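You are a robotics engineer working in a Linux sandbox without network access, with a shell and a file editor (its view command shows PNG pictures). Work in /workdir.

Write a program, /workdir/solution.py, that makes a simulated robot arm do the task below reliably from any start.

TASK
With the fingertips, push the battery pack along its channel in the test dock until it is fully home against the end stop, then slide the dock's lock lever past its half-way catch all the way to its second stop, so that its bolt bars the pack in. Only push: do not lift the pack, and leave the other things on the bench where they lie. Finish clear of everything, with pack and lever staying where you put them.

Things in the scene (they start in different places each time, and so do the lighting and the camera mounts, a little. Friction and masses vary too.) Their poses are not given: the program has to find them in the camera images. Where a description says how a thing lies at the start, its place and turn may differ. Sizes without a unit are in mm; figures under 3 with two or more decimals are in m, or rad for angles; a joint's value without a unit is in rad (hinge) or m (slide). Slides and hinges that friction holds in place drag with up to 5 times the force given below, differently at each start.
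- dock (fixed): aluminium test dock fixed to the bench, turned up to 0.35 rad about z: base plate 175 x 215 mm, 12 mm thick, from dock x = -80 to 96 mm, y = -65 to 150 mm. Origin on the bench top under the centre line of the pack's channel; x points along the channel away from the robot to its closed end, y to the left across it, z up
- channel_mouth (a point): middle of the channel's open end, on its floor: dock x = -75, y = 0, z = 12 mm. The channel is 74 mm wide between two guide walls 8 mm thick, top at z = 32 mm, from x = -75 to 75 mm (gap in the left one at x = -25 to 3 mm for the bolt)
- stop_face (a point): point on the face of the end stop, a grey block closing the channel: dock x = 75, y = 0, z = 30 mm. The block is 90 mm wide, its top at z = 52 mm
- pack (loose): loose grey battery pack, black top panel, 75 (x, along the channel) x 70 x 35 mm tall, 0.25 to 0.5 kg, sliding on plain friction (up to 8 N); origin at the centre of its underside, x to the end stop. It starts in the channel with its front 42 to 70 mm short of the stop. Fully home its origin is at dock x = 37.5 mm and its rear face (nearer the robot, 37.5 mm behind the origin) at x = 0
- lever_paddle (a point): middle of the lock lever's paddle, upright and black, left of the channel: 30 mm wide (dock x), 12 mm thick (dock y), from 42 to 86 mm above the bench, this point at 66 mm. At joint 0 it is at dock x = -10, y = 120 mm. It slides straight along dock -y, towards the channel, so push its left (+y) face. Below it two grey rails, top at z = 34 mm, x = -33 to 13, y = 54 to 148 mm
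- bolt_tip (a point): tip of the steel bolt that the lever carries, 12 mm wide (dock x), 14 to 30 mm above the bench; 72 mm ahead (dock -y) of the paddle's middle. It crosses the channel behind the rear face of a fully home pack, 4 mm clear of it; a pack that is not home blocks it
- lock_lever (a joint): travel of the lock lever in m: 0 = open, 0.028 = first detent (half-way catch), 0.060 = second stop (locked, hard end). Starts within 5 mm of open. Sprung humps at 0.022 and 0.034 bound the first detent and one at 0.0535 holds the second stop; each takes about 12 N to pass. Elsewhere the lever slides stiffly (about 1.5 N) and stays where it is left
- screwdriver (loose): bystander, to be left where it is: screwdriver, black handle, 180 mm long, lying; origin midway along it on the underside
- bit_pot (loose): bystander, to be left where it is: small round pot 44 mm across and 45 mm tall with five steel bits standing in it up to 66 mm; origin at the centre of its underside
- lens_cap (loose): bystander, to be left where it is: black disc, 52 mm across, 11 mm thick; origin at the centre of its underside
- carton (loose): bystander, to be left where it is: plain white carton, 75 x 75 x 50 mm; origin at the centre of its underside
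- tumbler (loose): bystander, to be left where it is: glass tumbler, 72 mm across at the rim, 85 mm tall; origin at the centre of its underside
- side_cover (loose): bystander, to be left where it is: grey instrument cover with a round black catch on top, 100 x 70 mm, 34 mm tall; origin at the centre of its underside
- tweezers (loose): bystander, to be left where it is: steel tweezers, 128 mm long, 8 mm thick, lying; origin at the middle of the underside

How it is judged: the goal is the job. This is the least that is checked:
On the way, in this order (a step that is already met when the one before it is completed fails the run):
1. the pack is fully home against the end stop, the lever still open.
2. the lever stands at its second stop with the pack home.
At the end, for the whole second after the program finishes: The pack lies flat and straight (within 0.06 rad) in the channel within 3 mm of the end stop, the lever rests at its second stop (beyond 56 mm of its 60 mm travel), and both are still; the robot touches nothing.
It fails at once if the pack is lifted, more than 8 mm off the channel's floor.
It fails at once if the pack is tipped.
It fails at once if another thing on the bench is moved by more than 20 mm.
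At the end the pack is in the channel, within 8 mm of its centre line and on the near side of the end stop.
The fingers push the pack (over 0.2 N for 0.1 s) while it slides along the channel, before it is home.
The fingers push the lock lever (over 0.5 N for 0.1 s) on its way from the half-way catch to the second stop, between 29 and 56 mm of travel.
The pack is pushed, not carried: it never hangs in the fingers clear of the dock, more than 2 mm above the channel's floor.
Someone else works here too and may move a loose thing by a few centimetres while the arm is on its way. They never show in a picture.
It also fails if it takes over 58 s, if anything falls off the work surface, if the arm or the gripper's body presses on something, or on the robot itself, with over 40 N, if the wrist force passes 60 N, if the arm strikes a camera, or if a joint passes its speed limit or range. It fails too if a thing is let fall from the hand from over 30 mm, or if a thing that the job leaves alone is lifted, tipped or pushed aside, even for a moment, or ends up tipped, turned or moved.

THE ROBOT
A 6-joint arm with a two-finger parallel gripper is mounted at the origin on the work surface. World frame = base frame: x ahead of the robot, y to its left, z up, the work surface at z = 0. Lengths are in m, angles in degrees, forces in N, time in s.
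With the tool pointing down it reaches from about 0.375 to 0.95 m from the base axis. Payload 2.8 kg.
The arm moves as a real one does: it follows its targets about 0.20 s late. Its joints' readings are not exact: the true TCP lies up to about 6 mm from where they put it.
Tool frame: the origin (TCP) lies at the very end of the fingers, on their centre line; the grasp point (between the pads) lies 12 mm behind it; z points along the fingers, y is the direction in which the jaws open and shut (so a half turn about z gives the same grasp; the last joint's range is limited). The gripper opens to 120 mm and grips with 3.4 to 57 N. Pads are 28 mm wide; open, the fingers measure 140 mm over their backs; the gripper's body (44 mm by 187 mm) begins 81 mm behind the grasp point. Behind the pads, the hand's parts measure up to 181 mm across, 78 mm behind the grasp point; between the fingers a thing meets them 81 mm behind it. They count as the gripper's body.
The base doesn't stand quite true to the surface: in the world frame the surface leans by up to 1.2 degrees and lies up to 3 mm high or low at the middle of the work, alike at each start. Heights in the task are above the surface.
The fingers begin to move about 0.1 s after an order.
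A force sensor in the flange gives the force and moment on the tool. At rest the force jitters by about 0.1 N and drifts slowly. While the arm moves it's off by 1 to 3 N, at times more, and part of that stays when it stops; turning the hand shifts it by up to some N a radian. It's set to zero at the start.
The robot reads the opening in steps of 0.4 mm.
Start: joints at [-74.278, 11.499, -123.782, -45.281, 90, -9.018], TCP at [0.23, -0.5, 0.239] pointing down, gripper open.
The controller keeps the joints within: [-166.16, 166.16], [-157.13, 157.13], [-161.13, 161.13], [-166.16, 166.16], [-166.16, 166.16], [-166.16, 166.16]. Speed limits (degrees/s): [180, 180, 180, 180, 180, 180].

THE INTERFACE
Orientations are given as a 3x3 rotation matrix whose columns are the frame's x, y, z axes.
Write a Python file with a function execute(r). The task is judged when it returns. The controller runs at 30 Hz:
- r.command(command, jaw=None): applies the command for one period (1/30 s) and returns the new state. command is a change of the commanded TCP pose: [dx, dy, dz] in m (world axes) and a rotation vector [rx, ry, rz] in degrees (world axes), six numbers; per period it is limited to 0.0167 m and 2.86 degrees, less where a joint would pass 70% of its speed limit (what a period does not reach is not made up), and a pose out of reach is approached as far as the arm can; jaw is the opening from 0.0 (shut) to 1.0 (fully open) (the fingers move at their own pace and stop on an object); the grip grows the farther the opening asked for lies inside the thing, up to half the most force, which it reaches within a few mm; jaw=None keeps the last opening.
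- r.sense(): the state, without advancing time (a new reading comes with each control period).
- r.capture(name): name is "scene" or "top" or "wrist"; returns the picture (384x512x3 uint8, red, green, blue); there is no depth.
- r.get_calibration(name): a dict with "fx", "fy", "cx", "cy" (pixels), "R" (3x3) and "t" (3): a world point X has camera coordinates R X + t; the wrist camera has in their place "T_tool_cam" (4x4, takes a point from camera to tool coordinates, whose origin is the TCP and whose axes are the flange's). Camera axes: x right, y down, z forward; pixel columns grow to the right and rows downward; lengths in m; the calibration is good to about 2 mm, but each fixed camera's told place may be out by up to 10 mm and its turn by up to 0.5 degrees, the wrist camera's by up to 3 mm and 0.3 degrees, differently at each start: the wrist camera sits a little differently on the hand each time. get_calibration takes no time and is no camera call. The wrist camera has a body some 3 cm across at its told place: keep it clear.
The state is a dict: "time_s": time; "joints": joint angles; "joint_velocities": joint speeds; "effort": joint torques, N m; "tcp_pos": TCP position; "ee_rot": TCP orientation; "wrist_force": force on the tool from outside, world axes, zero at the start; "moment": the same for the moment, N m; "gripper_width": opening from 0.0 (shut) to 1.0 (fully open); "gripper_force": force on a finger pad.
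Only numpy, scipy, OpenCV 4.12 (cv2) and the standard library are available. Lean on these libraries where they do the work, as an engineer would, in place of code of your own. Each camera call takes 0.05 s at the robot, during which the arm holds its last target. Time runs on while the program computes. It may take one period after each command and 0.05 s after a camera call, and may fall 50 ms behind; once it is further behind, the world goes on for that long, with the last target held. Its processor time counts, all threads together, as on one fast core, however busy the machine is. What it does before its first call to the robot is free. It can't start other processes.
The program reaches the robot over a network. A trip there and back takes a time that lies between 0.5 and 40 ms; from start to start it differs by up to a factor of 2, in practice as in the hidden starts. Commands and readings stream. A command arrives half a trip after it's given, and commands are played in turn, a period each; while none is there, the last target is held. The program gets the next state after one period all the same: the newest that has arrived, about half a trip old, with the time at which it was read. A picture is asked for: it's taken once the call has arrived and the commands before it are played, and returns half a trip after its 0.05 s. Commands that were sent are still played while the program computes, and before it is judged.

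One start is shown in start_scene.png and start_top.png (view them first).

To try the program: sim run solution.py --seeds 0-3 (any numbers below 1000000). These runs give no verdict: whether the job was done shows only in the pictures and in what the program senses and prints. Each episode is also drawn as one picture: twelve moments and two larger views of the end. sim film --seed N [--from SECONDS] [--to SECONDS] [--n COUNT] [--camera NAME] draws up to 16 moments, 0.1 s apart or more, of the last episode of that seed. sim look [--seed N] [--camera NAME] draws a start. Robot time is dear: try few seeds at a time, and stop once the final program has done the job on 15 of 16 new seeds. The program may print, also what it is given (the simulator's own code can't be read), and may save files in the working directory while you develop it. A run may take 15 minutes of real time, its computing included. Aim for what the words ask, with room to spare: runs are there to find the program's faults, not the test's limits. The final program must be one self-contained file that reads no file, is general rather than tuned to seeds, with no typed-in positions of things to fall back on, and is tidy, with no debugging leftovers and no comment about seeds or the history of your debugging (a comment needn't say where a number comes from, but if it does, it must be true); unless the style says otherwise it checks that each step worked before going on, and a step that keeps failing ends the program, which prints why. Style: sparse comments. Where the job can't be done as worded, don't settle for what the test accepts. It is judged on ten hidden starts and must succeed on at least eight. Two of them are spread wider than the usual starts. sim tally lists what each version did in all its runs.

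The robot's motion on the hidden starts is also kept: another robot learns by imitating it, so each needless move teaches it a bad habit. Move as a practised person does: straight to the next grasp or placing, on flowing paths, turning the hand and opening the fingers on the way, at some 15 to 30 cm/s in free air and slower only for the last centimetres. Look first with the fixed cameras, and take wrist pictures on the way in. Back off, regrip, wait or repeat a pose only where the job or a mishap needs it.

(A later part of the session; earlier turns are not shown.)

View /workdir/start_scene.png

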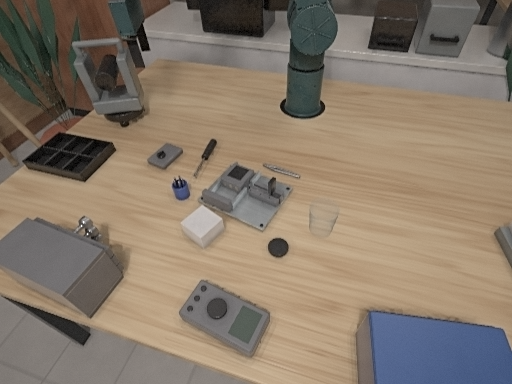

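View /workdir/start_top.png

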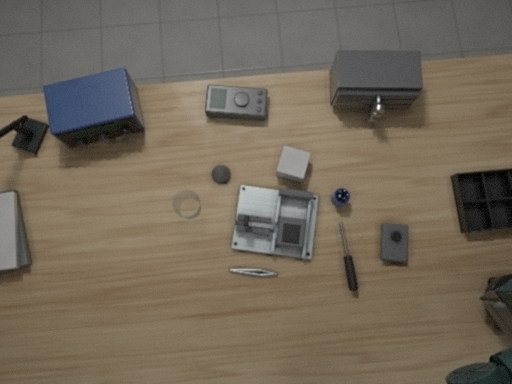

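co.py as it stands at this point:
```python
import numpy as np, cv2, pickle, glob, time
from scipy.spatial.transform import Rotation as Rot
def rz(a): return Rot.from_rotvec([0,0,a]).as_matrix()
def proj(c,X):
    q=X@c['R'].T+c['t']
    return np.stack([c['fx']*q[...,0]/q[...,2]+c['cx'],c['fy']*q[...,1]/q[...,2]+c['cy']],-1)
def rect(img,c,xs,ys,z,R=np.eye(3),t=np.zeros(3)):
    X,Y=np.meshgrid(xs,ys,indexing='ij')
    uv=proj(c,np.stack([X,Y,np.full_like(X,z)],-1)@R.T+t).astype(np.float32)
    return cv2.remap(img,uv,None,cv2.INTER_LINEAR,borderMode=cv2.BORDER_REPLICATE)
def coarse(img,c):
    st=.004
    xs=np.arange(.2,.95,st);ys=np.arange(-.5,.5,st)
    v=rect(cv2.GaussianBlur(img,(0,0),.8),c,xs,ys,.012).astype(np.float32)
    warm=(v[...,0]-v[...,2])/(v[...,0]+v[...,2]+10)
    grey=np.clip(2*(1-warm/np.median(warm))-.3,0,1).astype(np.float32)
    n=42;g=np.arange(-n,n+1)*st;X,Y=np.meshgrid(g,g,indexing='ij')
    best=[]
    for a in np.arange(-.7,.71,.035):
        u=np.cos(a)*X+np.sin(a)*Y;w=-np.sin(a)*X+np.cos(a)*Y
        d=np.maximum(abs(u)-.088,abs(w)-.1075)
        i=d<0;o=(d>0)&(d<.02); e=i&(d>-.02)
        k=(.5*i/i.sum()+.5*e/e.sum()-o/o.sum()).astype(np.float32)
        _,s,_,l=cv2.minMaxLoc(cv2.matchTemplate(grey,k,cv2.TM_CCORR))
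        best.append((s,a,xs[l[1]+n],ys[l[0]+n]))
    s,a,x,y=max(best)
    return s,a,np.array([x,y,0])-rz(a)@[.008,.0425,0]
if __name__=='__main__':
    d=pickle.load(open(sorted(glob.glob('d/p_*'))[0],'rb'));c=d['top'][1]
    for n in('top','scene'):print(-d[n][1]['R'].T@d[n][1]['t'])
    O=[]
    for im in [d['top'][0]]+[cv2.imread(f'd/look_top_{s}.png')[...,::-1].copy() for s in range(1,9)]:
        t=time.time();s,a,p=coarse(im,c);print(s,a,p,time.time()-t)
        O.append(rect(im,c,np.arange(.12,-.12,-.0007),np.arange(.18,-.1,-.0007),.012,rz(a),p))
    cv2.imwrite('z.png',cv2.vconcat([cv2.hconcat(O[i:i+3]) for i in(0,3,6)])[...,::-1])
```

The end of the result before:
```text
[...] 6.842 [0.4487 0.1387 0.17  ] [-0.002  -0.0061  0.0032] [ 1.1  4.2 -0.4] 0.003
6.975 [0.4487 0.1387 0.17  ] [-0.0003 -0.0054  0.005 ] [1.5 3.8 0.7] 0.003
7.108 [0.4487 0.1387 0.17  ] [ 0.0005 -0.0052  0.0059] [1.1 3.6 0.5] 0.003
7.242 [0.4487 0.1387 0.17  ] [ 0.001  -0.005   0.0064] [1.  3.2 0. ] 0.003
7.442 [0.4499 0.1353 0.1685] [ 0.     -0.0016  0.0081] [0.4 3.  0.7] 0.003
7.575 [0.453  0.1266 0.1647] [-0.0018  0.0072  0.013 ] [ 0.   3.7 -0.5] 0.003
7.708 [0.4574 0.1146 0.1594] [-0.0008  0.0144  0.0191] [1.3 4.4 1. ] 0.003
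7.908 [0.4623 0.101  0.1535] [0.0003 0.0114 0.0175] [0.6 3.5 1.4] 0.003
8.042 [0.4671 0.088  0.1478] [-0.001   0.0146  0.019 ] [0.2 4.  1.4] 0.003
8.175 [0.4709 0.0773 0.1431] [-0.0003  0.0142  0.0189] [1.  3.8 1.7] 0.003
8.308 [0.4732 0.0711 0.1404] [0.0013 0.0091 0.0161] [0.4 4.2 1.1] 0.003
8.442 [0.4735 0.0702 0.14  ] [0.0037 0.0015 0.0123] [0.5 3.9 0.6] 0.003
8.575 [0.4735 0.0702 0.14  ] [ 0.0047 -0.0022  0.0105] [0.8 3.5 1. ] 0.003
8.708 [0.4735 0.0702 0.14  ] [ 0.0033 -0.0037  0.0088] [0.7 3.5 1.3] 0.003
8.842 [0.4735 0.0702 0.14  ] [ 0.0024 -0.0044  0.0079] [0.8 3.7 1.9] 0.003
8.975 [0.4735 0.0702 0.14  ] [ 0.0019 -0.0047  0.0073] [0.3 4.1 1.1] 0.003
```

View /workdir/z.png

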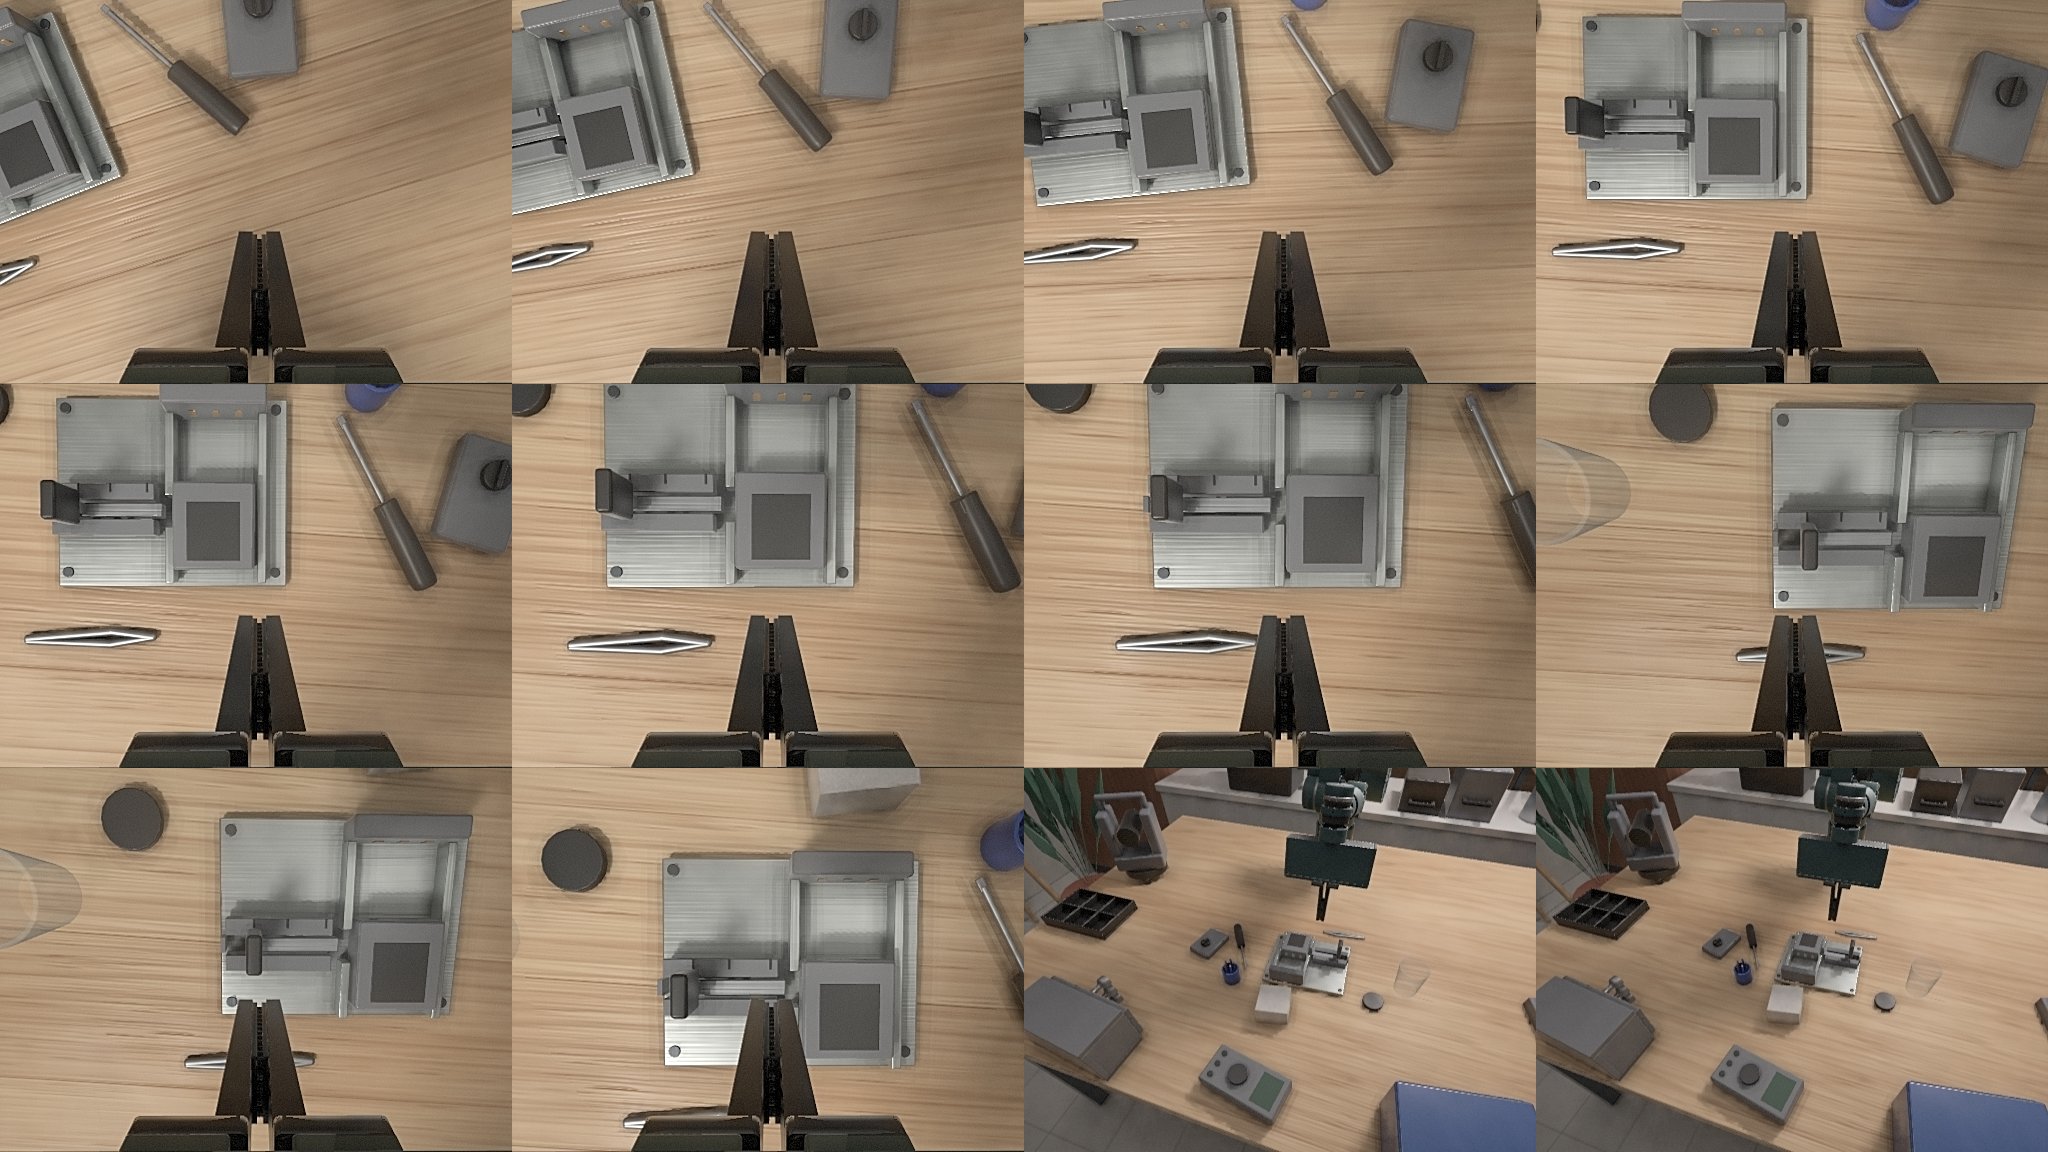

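```bash
cd /workdir; cat > an.py <<'E'
from co import *
from scipy.optimize import least_squares
np.set_printoptions(precision=4,suppress=True,linewidth=170)
d=pickle.load(open(sorted(glob.glob('d/q_*'))[-1],'rb'))
S=[l[2] for l in d['log']]
J=np.radians([s['joints'] for s in S]);P=np.array([s['tcp_pos'] for s in S]);Z=np.array([s['ee_rot'][:,2] for s in S])
# linear planar fit
a2=J[:,1];a3=J[:,1]-J[:,2];a4=a3+J[:,3]
er=np.c_[np.cos(J[:,0]),np.sin(J[:,0])];et=np.c_[-er[:,1],er[:,0]]
r=(P[:,:2]*er).sum(1);t=(P[:,:2]*et).sum(1);zr=(Z[:,:2]*er).sum(1);zt=(Z[:,:2]*et).sum(1)
print('lat',np.linalg.lstsq(np.c_[zt,np.ones_like(t)],t,rcond=None)[:2])
o=np.ones_like(r);n=0*o
A=np.r_[np.c_[o,n,np.sin(a2),np.sin(a3),np.cos(a3),np.sin(a4),zr],np.c_[n,o,np.cos(a2),np.cos(a3),-np.sin(a3),np.cos(a4),Z[:,2]]]
print(np.linalg.lstsq(A,np.r_[r,P[:,2]],rcond=None)[:2])
print(S[-1]['ee_rot'],d['log'][-1][1])
w=d['w']
def cam(s):
    T=np.eye(4);T[:3,:3]=s['ee_rot'];T[:3,3]=s['tcp_pos'];T=np.linalg.inv(T@w['T_tool_cam'])
    return dict(w,R=T[:3,:3],t=T[:3,3])
O=[rect(p[1],cam(p[3]),np.arange(.11,-.11,-.0004),np.arange(.17,-.09,-.0004),z,rz(d['a']),d['p']) for z in(.012,.047) for p in d['pics'] if p[0]=='s']
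cv2.imwrite('z.png',cv2.vconcat([cv2.hconcat(O[:3]),cv2.hconcat(O[4:7])])[...,::-1])
E
python3 an.py
```

View /workdir/z.png

```text
lat (array([0.2401, 0.0862]), array([0.]))
(array([-0.    ,  0.3299,  0.4193,  0.369 ,  0.    ,  0.1999,  0.2401]), array([0.]))
[[ 0.9721  0.0694  0.2241]
 [ 0.0683 -0.9976  0.0127]
 [ 0.2245  0.0029 -0.9745]] [[ 0.9758  0.0699  0.2074]
 [ 0.0684 -0.9976  0.0145]
 [ 0.2079 -0.     -0.9781]]
```

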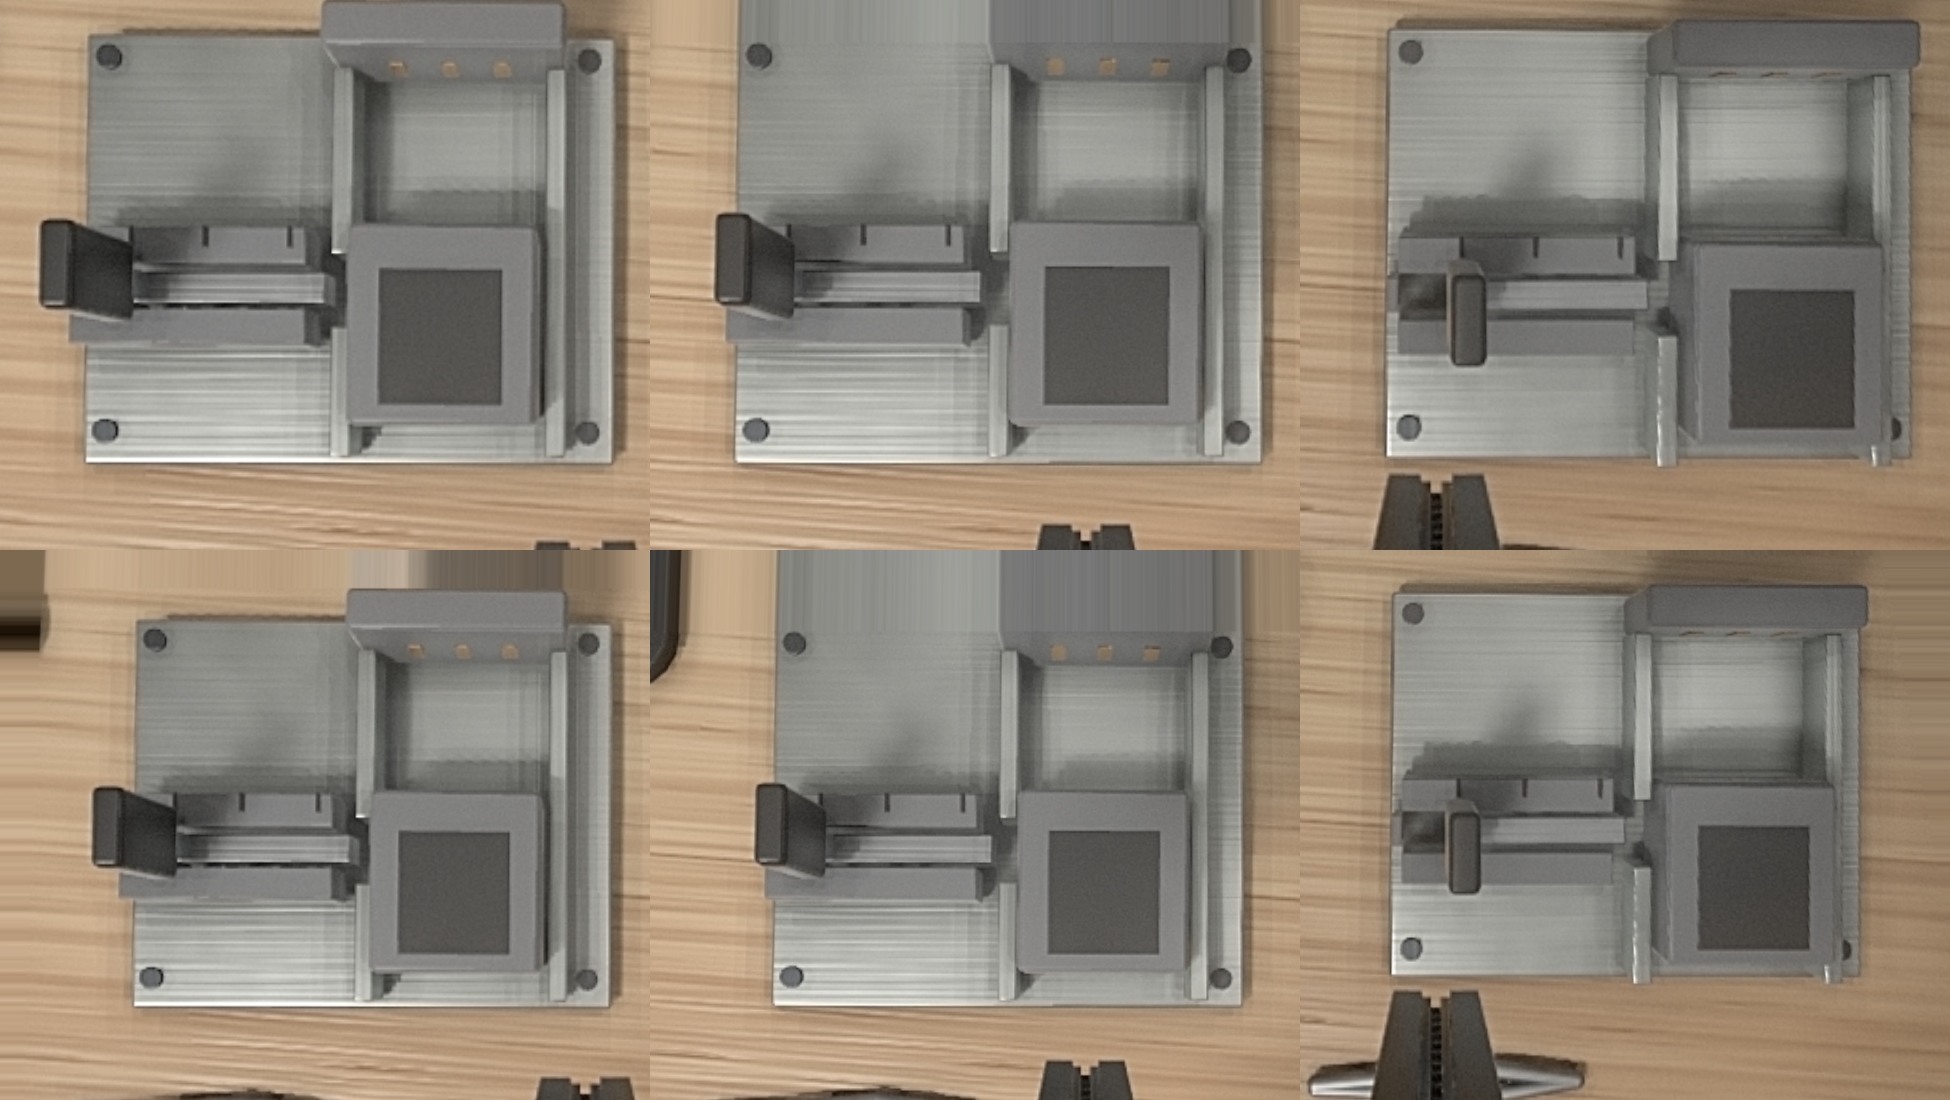

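```bash
cd /workdir; cat > an2.py <<'E'
exec(open('an.py').read().split('O=[rect')[0].replace('print(','(').replace('(np.linalg','(np.linalg'))
from scipy.ndimage import map_coordinates as mc
def edge(im,c,R,t,A,B,nrm,kind,rng=.004):
    g=np.arange(-rng,rng,.0001);pts=np.linspace(A,B,40);out=[]
    f=im.astype(float);f=(f[...,0]-f[...,2])/(f[...,0]+f[...,2]) if kind=='c' else f.mean(2)
    uv=proj(c,(pts[:,None]+g[None,:,None]*nrm)@R.T+t)
    pr=mc(f,[uv[...,1],uv[...,0]],order=3,mode='nearest').mean(0)
    gr=np.gradient(pr);return g[np.argmax(gr)]
def disc(im,c,R,t,X,rng=.008):
    st=.0002;g=np.arange(-rng-.007,rng+.0071,st)
    v=rect(im,c,X[0]+g,X[1]+g,X[2],R,t).astype(np.float32).mean(2)
    k=np.arange(-35,36)*st;rr=np.hypot(*np.meshgrid(k,k));T=np.clip((rr-.005)/.0008,-.5,.5).astype(np.float32)
    _,s,_,l=cv2.minMaxLoc(cv2.matchTemplate(v,T,cv2.TM_CCOEFF_NORMED))
    return X+[g[l[1]+35],g[l[0]+35],0],s
SC=np.array([[-.068,.142,.013],[-.068,-.055,.013],[.088,.142,.013],[.088,-.055,.013]])
R0=rz(d['a']);p0=d['p']
def pose(im,c,idx):
    uv=[proj(c,R0@disc(im,c,R0,p0,SC[i],.014)[0]+p0) for i in idx]
    f=lambda q:np.r_[(proj(c,SC[idx]@Rot.from_rotvec(q[3:]).as_matrix().T+q[:3])-uv).ravel(),q[3:5]*(20 if len(idx)>2 else 2000)]
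    o=least_squares(f,np.r_[p0,0,0,d['a']]);return o.x,np.abs(o.fun).max()
for k in(3,5,7,9):
    p=d['pics'][k];c=cam(p[3]);im=p[1]
    q,e=pose(im,c,[0,1,2,3] if k in(3,) else [0,1,2]);R=Rot.from_rotvec(q[3:]).as_matrix();t=q[:3]
    print(k,q,e,pose(im,c,[0,1])[0])
    E=lambda A,B,n,kd='c':round(1e3*edge(im,c,R,t,np.array(A),np.array(B),np.array(n),kd),1)
    print(' plate near,far,left,right',E([-.08,.06,.012],[-.08,.13,.012],[-1,0,0]),E([.096,.06,.012],[.096,.13,.012],[1,0,0]),E([.04,.15,.012],[.08,.15,.012],[0,1,0]),E([-.06,-.065,.012],[.06,-.065,.012],[0,-1,0]))
    for nm,x0,sg in(('panel rear',-.058,-1),('panel front',-.008,1),('pack rear',-.066,-1),('pack front',.008,1)):
        g=np.arange(-.075,.02,.001)
    v=rect(im,c,np.arange(-.078,.02,.001),np.arange(-.015,.015,.001),.047,R,t).mean((1,2));print(' x',*[f'{x}:{y:.0f}' for x,y in zip(range(-78,20),v)])
    v=rect(im,c,np.arange(-.05,-.02,.001),np.arange(-.04,.04,.001),.047,R,t).mean((0,2));print(' y',*[f'{x}:{y:.0f}' for x,y in zip(range(-40,40),v)])
from scipy.spatial.transform import Slerp
for k in(2,4,6,8):
    p=d['pics'][k];s0,s1=p[2],p[3]
    for u in(0,.25,.5,.75,1):
        s=dict(tcp_pos=s0['tcp_pos']*(1-u)+u*s1['tcp_pos'],ee_rot=Slerp([0,1],Rot.from_matrix([s0['ee_rot'],s1['ee_rot']]))(u).as_matrix())
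        print(k,u,round(s1['time_s']-s0['time_s'],3),pose(p[1],cam(s),[0,1])[0])
E
python3 an2.py
```

```text
3 [ 0.4919  0.0123 -0.0146  0.0396  0.0132  0.0701] 1.278446799679955 [ 0.4928  0.0113 -0.0078  0.      0.      0.0659]
 plate near,far,left,right -4.0 -4.0 -4.0 -4.0
 x -78:185 -77:194 -76:169 -75:169 -74:189 -73:173 -72:164 -71:171 -70:169 -69:169 -68:150 -67:161 -66:175 -65:167 -64:141 -63:130 -62:140 -61:134 -60:133 -59:134 -58:139 -57:132 -56:92 -55:79 -54:82 -53:84 -52:85 -51:84 -50:84 -49:84 -48:84 -47:84 -46:84 -45:84 -44:84 -43:84 -42:84 -41:85 -40:84 -39:84 -38:83 -37:83 -36:83 -35:83 -34:83 -33:83 -32:83 -31:83 -30:83 -29:83 -28:83 -27:83 -26:82 -25:83 -24:83 -23:82 -22:82 -21:82 -20:82 -19:82 -18:81 -17:82 -16:81 -15:82 -14:81 -13:82 -12:81 -11:81 -10:80 -9:80 -8:79 -7:75 -6:69 -5:109 -4:129 -3:128 -2:127 -1:128 0:129 1:129 2:129 3:129 4:128 5:128 6:128 7:128 8:129 9:130 10:131 11:101 12:95 13:103 14:106 15:106 16:109 17:111 18:114 19:114
 y -40:121 -39:106 -38:77 -37:47 -36:64 -35:102 -34:96 -33:99 -32:125 -31:137 -30:132 -29:131 -28:130 -27:131 -26:131 -25:130 -24:131 -23:135 -22:128 -21:81 -20:79 -19:82 -18:83 -17:83 -16:84 -15:84 -14:84 -13:84 -12:83 -11:83 -10:83 -9:83 -8:84 -7:83 -6:84 -5:83 -4:83 -3:83 -2:83 -1:83 0:83 1:83 2:83 3:83 4:83 5:83 6:84 7:84 8:83 9:83 10:83 11:83 12:84 13:84 14:84 15:83 16:84 17:84 18:83 19:84 20:84 21:83 22:83 23:80 24:79 25:110 26:142 27:135 28:133 29:133 30:133 31:134 32:133 33:133 34:134 35:134 36:130 37:136 38:130 39:129
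5 [ 0.4929  0.0113 -0.006  -0.0326  0.0088  0.0721] 0.656130809945779 [ 0.493   0.0103 -0.0076  0.     -0.      0.0669]
 plate near,far,left,right -4.0 -4.0 -4.0 -4.0
 x -78:129 -77:168 -76:167 -75:164 -74:170 -73:166 -72:162 -71:167 -70:161 -69:159 -68:153 -67:155 -66:155 -65:149 -64:129 -63:132 -62:136 -61:133 -60:134 -59:136 -58:145 -57:96 -56:80 -55:85 -54:86 -53:87 -52:87 -51:86 -50:87 -49:86 -48:86 -47:87 -46:86 -45:86 -44:85 -43:86 -42:85 -41:85 -40:85 -39:85 -38:85 -37:85 -36:85 -35:84 -34:85 -33:84 -32:84 -31:84 -30:84 -29:83 -28:83 -27:83 -26:83 -25:83 -24:83 -23:82 -22:83 -21:82 -20:82 -19:81 -18:82 -17:81 -16:81 -15:81 -14:81 -13:81 -12:80 -11:80 -10:81 -9:79 -8:75 -7:85 -6:129 -5:126 -4:124 -3:124 -2:125 -1:124 0:125 1:124 2:124 3:124 4:124 5:123 6:123 7:124 8:123 9:97 10:104 11:116 12:112 13:111 14:113 15:115 16:116 17:116 18:119 19:123
 y -40:120 -39:102 -38:73 -37:91 -36:104 -35:131 -34:132 -33:131 -32:130 -31:130 -30:130 -29:130 -28:129 -27:133 -26:126 -25:87 -24:80 -23:85 -22:85 -21:85 -20:85 -19:85 -18:85 -17:85 -16:85 -15:84 -14:85 -13:84 -12:85 -11:84 -10:85 -9:85 -8:84 -7:84 -6:84 -5:84 -4:85 -3:84 -2:84 -1:84 0:84 1:84 2:84 3:85 4:84 5:84 6:84 7:84 8:85 9:85 10:85 11:85 12:85 13:85 14:85 15:85 16:85 17:85 18:82 19:81 20:113 21:140 22:133 23:132 24:132 25:133 26:133 27:133 28:133 29:133 30:136 31:130 32:118 33:112 34:136 35:132 36:132 37:141 38:141 39:144
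7 [ 0.4916  0.0128 -0.0091 -0.1789 -0.012   0.1351] 3.57852479760332 [ 0.4932  0.0074 -0.0057 -0.     -0.      0.0669]
 plate near,far,left,right -4.0 -4.0 -4.0 -4.0
 x -78:128 -77:134 -76:135 -75:134 -74:135 -73:134 -72:137 -71:127 -70:124 -69:129 -68:123 -67:109 -66:123 -65:131 -64:129 -63:124 -62:116 -61:112 -60:113 -59:114 -58:118 -57:105 -56:78 -55:72 -54:75 -53:76 -52:76 -51:76 -50:76 -49:77 -48:77 -47:76 -46:76 -45:76 -44:76 -43:77 -42:77 -41:77 -40:77 -39:76 -38:77 -37:75 -36:76 -35:76 -34:77 -33:77 -32:76 -31:76 -30:76 -29:77 -28:77 -27:77 -26:78 -25:78 -24:78 -23:78 -22:78 -21:78 -20:78 -19:77 -18:79 -17:78 -16:79 -15:79 -14:79 -13:79 -12:79 -11:79 -10:79 -9:79 -8:79 -7:78 -6:81 -5:101 -4:115 -3:113 -2:113 -1:113 0:114 1:114 2:114 3:114 4:114 5:115 6:115 7:115 8:116 9:117 10:114 11:96 12:77 13:87 14:92 15:87 16:94 17:89 18:84 19:90
 y -40:106 -39:105 -38:105 -37:105 -36:107 -35:109 -34:92 -33:66 -32:62 -31:64 -30:64 -29:65 -28:65 -27:65 -26:65 -25:65 -24:65 -23:65 -22:65 -21:65 -20:66 -19:66 -18:66 -17:66 -16:66 -15:67 -14:67 -13:67 -12:67 -11:67 -10:68 -9:67 -8:67 -7:68 -6:68 -5:68 -4:69 -3:68 -2:69 -1:69 0:70 1:69 2:70 3:70 4:71 5:71 6:69 7:69 8:70 9:87 10:110 11:118 12:115 13:115 14:115 15:115 16:116 17:115 18:116 19:117 20:121 21:119 22:107 23:102 24:100 25:94 26:84 27:77 28:86 29:114 30:127 31:128 32:129 33:133 34:142 35:134 36:125 37:118 38:118 39:116
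9 [ 0.4925  0.0099 -0.0063 -0.0351  0.0253  0.0786] 0.7022934129852778 [ 0.4929  0.0086 -0.0051  0.     -0.      0.0679]
 plate near,far,left,right -4.0 -4.0 -4.0 -4.0
 x -78:150 -77:147 -76:147 -75:153 -74:149 -73:138 -72:137 -71:140 -70:124 -69:133 -68:152 -67:151 -66:150 -65:155 -64:136 -63:126 -62:126 -61:126 -60:129 -59:136 -58:105 -57:76 -56:76 -55:79 -54:79 -53:79 -52:79 -51:79 -50:80 -49:79 -48:79 -47:80 -46:79 -45:79 -44:80 -43:79 -42:80 -41:79 -40:79 -39:79 -38:80 -37:80 -36:80 -35:80 -34:80 -33:80 -32:80 -31:80 -30:81 -29:80 -28:81 -27:81 -26:80 -25:81 -24:81 -23:81 -22:81 -21:81 -20:81 -19:82 -18:81 -17:82 -16:82 -15:82 -14:82 -13:82 -12:82 -11:82 -10:82 -9:80 -8:70 -7:132 -6:132 -5:129 -4:130 -3:129 -2:130 -1:130 0:131 1:130 2:131 3:131 4:131 5:131 6:133 7:136 8:113 9:96 10:109 11:101 12:110 13:104 14:104 15:109 16:112 17:117 18:118 19:118
 y -40:121 -39:104 -38:104 -37:104 -36:93 -35:106 -34:122 -33:119 -32:119 -31:119 -30:121 -29:120 -28:120 -27:122 -26:126 -25:93 -24:69 -23:77 -22:77 -21:78 -20:79 -19:78 -18:79 -17:79 -16:79 -15:79 -14:79 -13:80 -12:80 -11:80 -10:79 -9:80 -8:80 -7:80 -6:80 -5:80 -4:79 -3:80 -2:80 -1:80 0:80 1:81 2:80 3:81 4:79 5:80 6:81 7:80 8:80 9:80 10:80 11:79 12:81 13:80 14:80 15:80 16:80 17:79 18:78 19:75 20:106 21:136 22:129 23:127 24:127 25:127 26:127 27:128 28:127 29:127 30:134 31:129 32:123 33:113 34:120 35:101 36:77 37:93 38:81 39:68
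2 0 0.067 [ 0.4961  0.0396 -0.0127  0.      0.      0.1362]
2 0.25 0.067 [ 0.4931  0.0123 -0.008   0.      0.      0.0659]
2 0.5 0.067 [ 0.4936  0.0151 -0.0092  0.      0.      0.0721]
2 0.75 0.067 [ 0.494   0.0178 -0.0095  0.     -0.      0.0783]
2 1 0.067 [ 0.4943  0.0205 -0.0099  0.     -0.      0.0846]
4 0 0.067 [ 0.4929  0.01   -0.0054 -0.      0.      0.0669]
4 0.25 0.067 [ 0.4928  0.011  -0.0076 -0.      0.      0.0659]
4 0.5 0.067 [ 0.4928  0.0123 -0.0102  0.     -0.      0.0669]
4 0.75 0.067 [ 0.4927  0.0135 -0.0106  0.      0.      0.0669]
4 1 0.067 [ 0.4926  0.0148 -0.0117 -0.      0.      0.0658]
6 0 0.067 [ 0.4938  0.0175  0.0244 -0.      0.      0.0869]
6 0.25 0.067 [ 0.493   0.0094 -0.0066  0.     -0.      0.0679]
6 0.5 0.067 [ 0.4934  0.0113 -0.0082  0.     -0.      0.0669]
6 0.75 0.067 [ 0.4938  0.0138 -0.0079  0.     -0.      0.0669]
6 1 0.067 [ 0.4942  0.0163 -0.0076  0.     -0.      0.0669]
8 0 0.067 [ 0.4913  0.0079 -0.0068 -0.     -0.      0.0659]
8 0.25 0.067 [ 0.493   0.0077 -0.0058  0.      0.      0.0669]
8 0.5 0.067 [ 0.5034  0.0243  0.0267 -0.     -0.      0.0728]
8 0.75 0.067 [ 0.5045  0.0227  0.0258 -0.     -0.      0.0728]
8 1 0.067 [0.5056 0.0212 0.0249 0.     0.     0.0719]
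/workdir/an2.py:5: RuntimeWarning: invalid value encountered in divide
  f=im.astype(float);f=(f[...,0]-f[...,2])/(f[...,0]+f[...,2]) if kind=='c' else f.mean(2)
```

```bash
cd /workdir; sed -i 's|/(f\[...,0\]+f\[...,2\])|/(f[...,0]+f[...,2]+10)|; s|\[0,1,2,3\] if k in(3,) else \[0,1,2\]|[0,1]|; s/^for k in(3,5,7,9)/for k in(3,4,5,9)/; s/    q,e=pose(im,c,\[0,1\])/    if k==4: continue\n    q,e=pose(im,c,[0,1])/' an2.py; sed -i "s|^    for nm,x0|    print(' far screws',disc(im,c,R,t,SC[2]),disc(im,c,R,t,SC[3]),'left/right near',E([-.078,.15,.012],[-.05,.15,.012],[0,1,0]),E([-.078,-.065,.012],[-.05,-.065,.012],[0,-1,0]))\n    for nm,x0|" an2.py; python3 an2.py | grep -v '^ [xy] ' | head -12
for s in $(seq 9 40); do p=$(sim look --seed $s --camera top | awk '{print $2}'); cp $p d/look_top_$s.png; done
python3 - <<'E'
from co import *
d=pickle.load(open(sorted(glob.glob('d/p_*'))[0],'rb'));c=d['top'][1];O=[]
for s in range(9,41):
    im=cv2.imread(f'd/look_top_{s}.png')[...,::-1].copy();sc,a,p=coarse(im,c);print(s,round(sc,2),round(a,2),p.round(3))
    O.append(rect(im,c,np.arange(.2,-.2,-.0018),np.arange(.3,-.15,-.0018),.012,rz(a),p))
cv2.imwrite('z.png',cv2.vconcat([cv2.hconcat(O[i:i+8]) for i in(0,8,16,24)])[...,::-1])
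E
```

View /workdir/z.png

```text
3 [ 0.4928  0.0113 -0.0078  0.      0.      0.0659] 1.4210854715202004e-13 [ 0.4928  0.0113 -0.0078  0.      0.      0.0659]
 plate near,far,left,right 0.8 -1.3 -1.2 0.6
 far screws (array([0.0846, 0.1404, 0.013 ]), 0.9085234999656677) (array([ 0.0834, -0.055 ,  0.013 ]), 0.7742321491241455) left/right near 0.1 0.5
5 [ 0.493   0.0103 -0.0076  0.     -0.      0.0669] 5.684341886080802e-14 [ 0.493   0.0103 -0.0076  0.     -0.      0.0669]
 plate near,far,left,right 1.1 -3.8 -1.1 0.4
 far screws (array([0.085 , 0.1402, 0.013 ]), 0.9249876141548157) (array([ 0.0838, -0.055 ,  0.013 ]), 0.8508556485176086) left/right near -0.0 0.3
9 [ 0.4929  0.0086 -0.0051  0.     -0.      0.0679] 2.6716406864579767e-12 [ 0.4929  0.0086 -0.0051  0.     -0.      0.0679]
 plate near,far,left,right 0.7 -2.7 -1.6 -1.3
 far screws (array([0.0842, 0.1398, 0.013 ]), 0.9615368843078613) (array([ 0.0954, -0.0546,  0.013 ]), 0.46456700563430786) left/right near -0.7 -1.3
2 0 0.067 [ 0.4961  0.0396 -0.0127  0.      0.      0.1362]
2 0.25 0.067 [ 0.4931  0.0123 -0.008   0.      0.      0.0659]
2 0.5 0.067 [ 0.4936  0.0151 -0.0092  0.      0.      0.0721]
9 0.88 0.25 [ 0.603 -0.075  0.   ]
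10 0.89 -0.14 [0.566 0.075 0.   ]
11 0.89 -0.38 [ 0.505 -0.056  0.   ]
12 0.92 -0.17 [0.473 0.12  0.   ]
13 0.88 -0.17 [0.621 0.064 0.   ]
14 0.9 0.21 [0.541 0.021 0.   ]
15 0.87 -0.38 [ 0.569 -0.     0.   ]
16 0.9 -0.21 [ 0.563 -0.068  0.   ]
17 0.88 -0.31 [ 0.575 -0.142  0.   ]
18 0.9 -0.35 [ 0.55  -0.069  0.   ]
19 0.9 -0.31 [ 0.543 -0.03   0.   ]
20 0.93 0.0 [ 0.52  -0.138  0.   ]
21 0.89 0.46 [ 0.615 -0.154  0.   ]
22 0.88 0.04 [ 0.497 -0.063  0.   ]
23 0.91 0.28 [ 0.54  -0.019  0.   ]
24 0.91 -0.03 [ 0.511 -0.11   0.   ]
25 0.87 -0.07 [ 0.633 -0.118  0.   ]
26 0.9 0.11 [ 0.568 -0.147  0.   ]
27 0.89 -0.21 [ 0.595 -0.012  0.   ]
28 0.91 -0.45 [0.494 0.077 0.   ]
29 0.88 -0.17 [ 0.609 -0.136  0.   ]
30 0.88 0.04 [ 0.517 -0.071  0.   ]
31 0.9 0.07 [ 0.495 -0.007  0.   ]
32 0.85 0.28 [0.572 0.117 0.   ]
33 0.85 -0.21 [0.599 0.008 0.   ]
34 0.9 0.14 [ 0.55  -0.047  0.   ]
35 0.84 0.28 [0.556 0.033 0.   ]
36 0.87 0.07 [ 0.547 -0.119  0.   ]
37 0.9 0.14 [0.55  0.049 0.   ]
38 0.88 0.07 [ 0.599 -0.015  0.   ]
39 0.9 -0.1 [0.512 0.067 0.   ]
40 0.91 -0.35 [0.502 0.015 0.   ]
```

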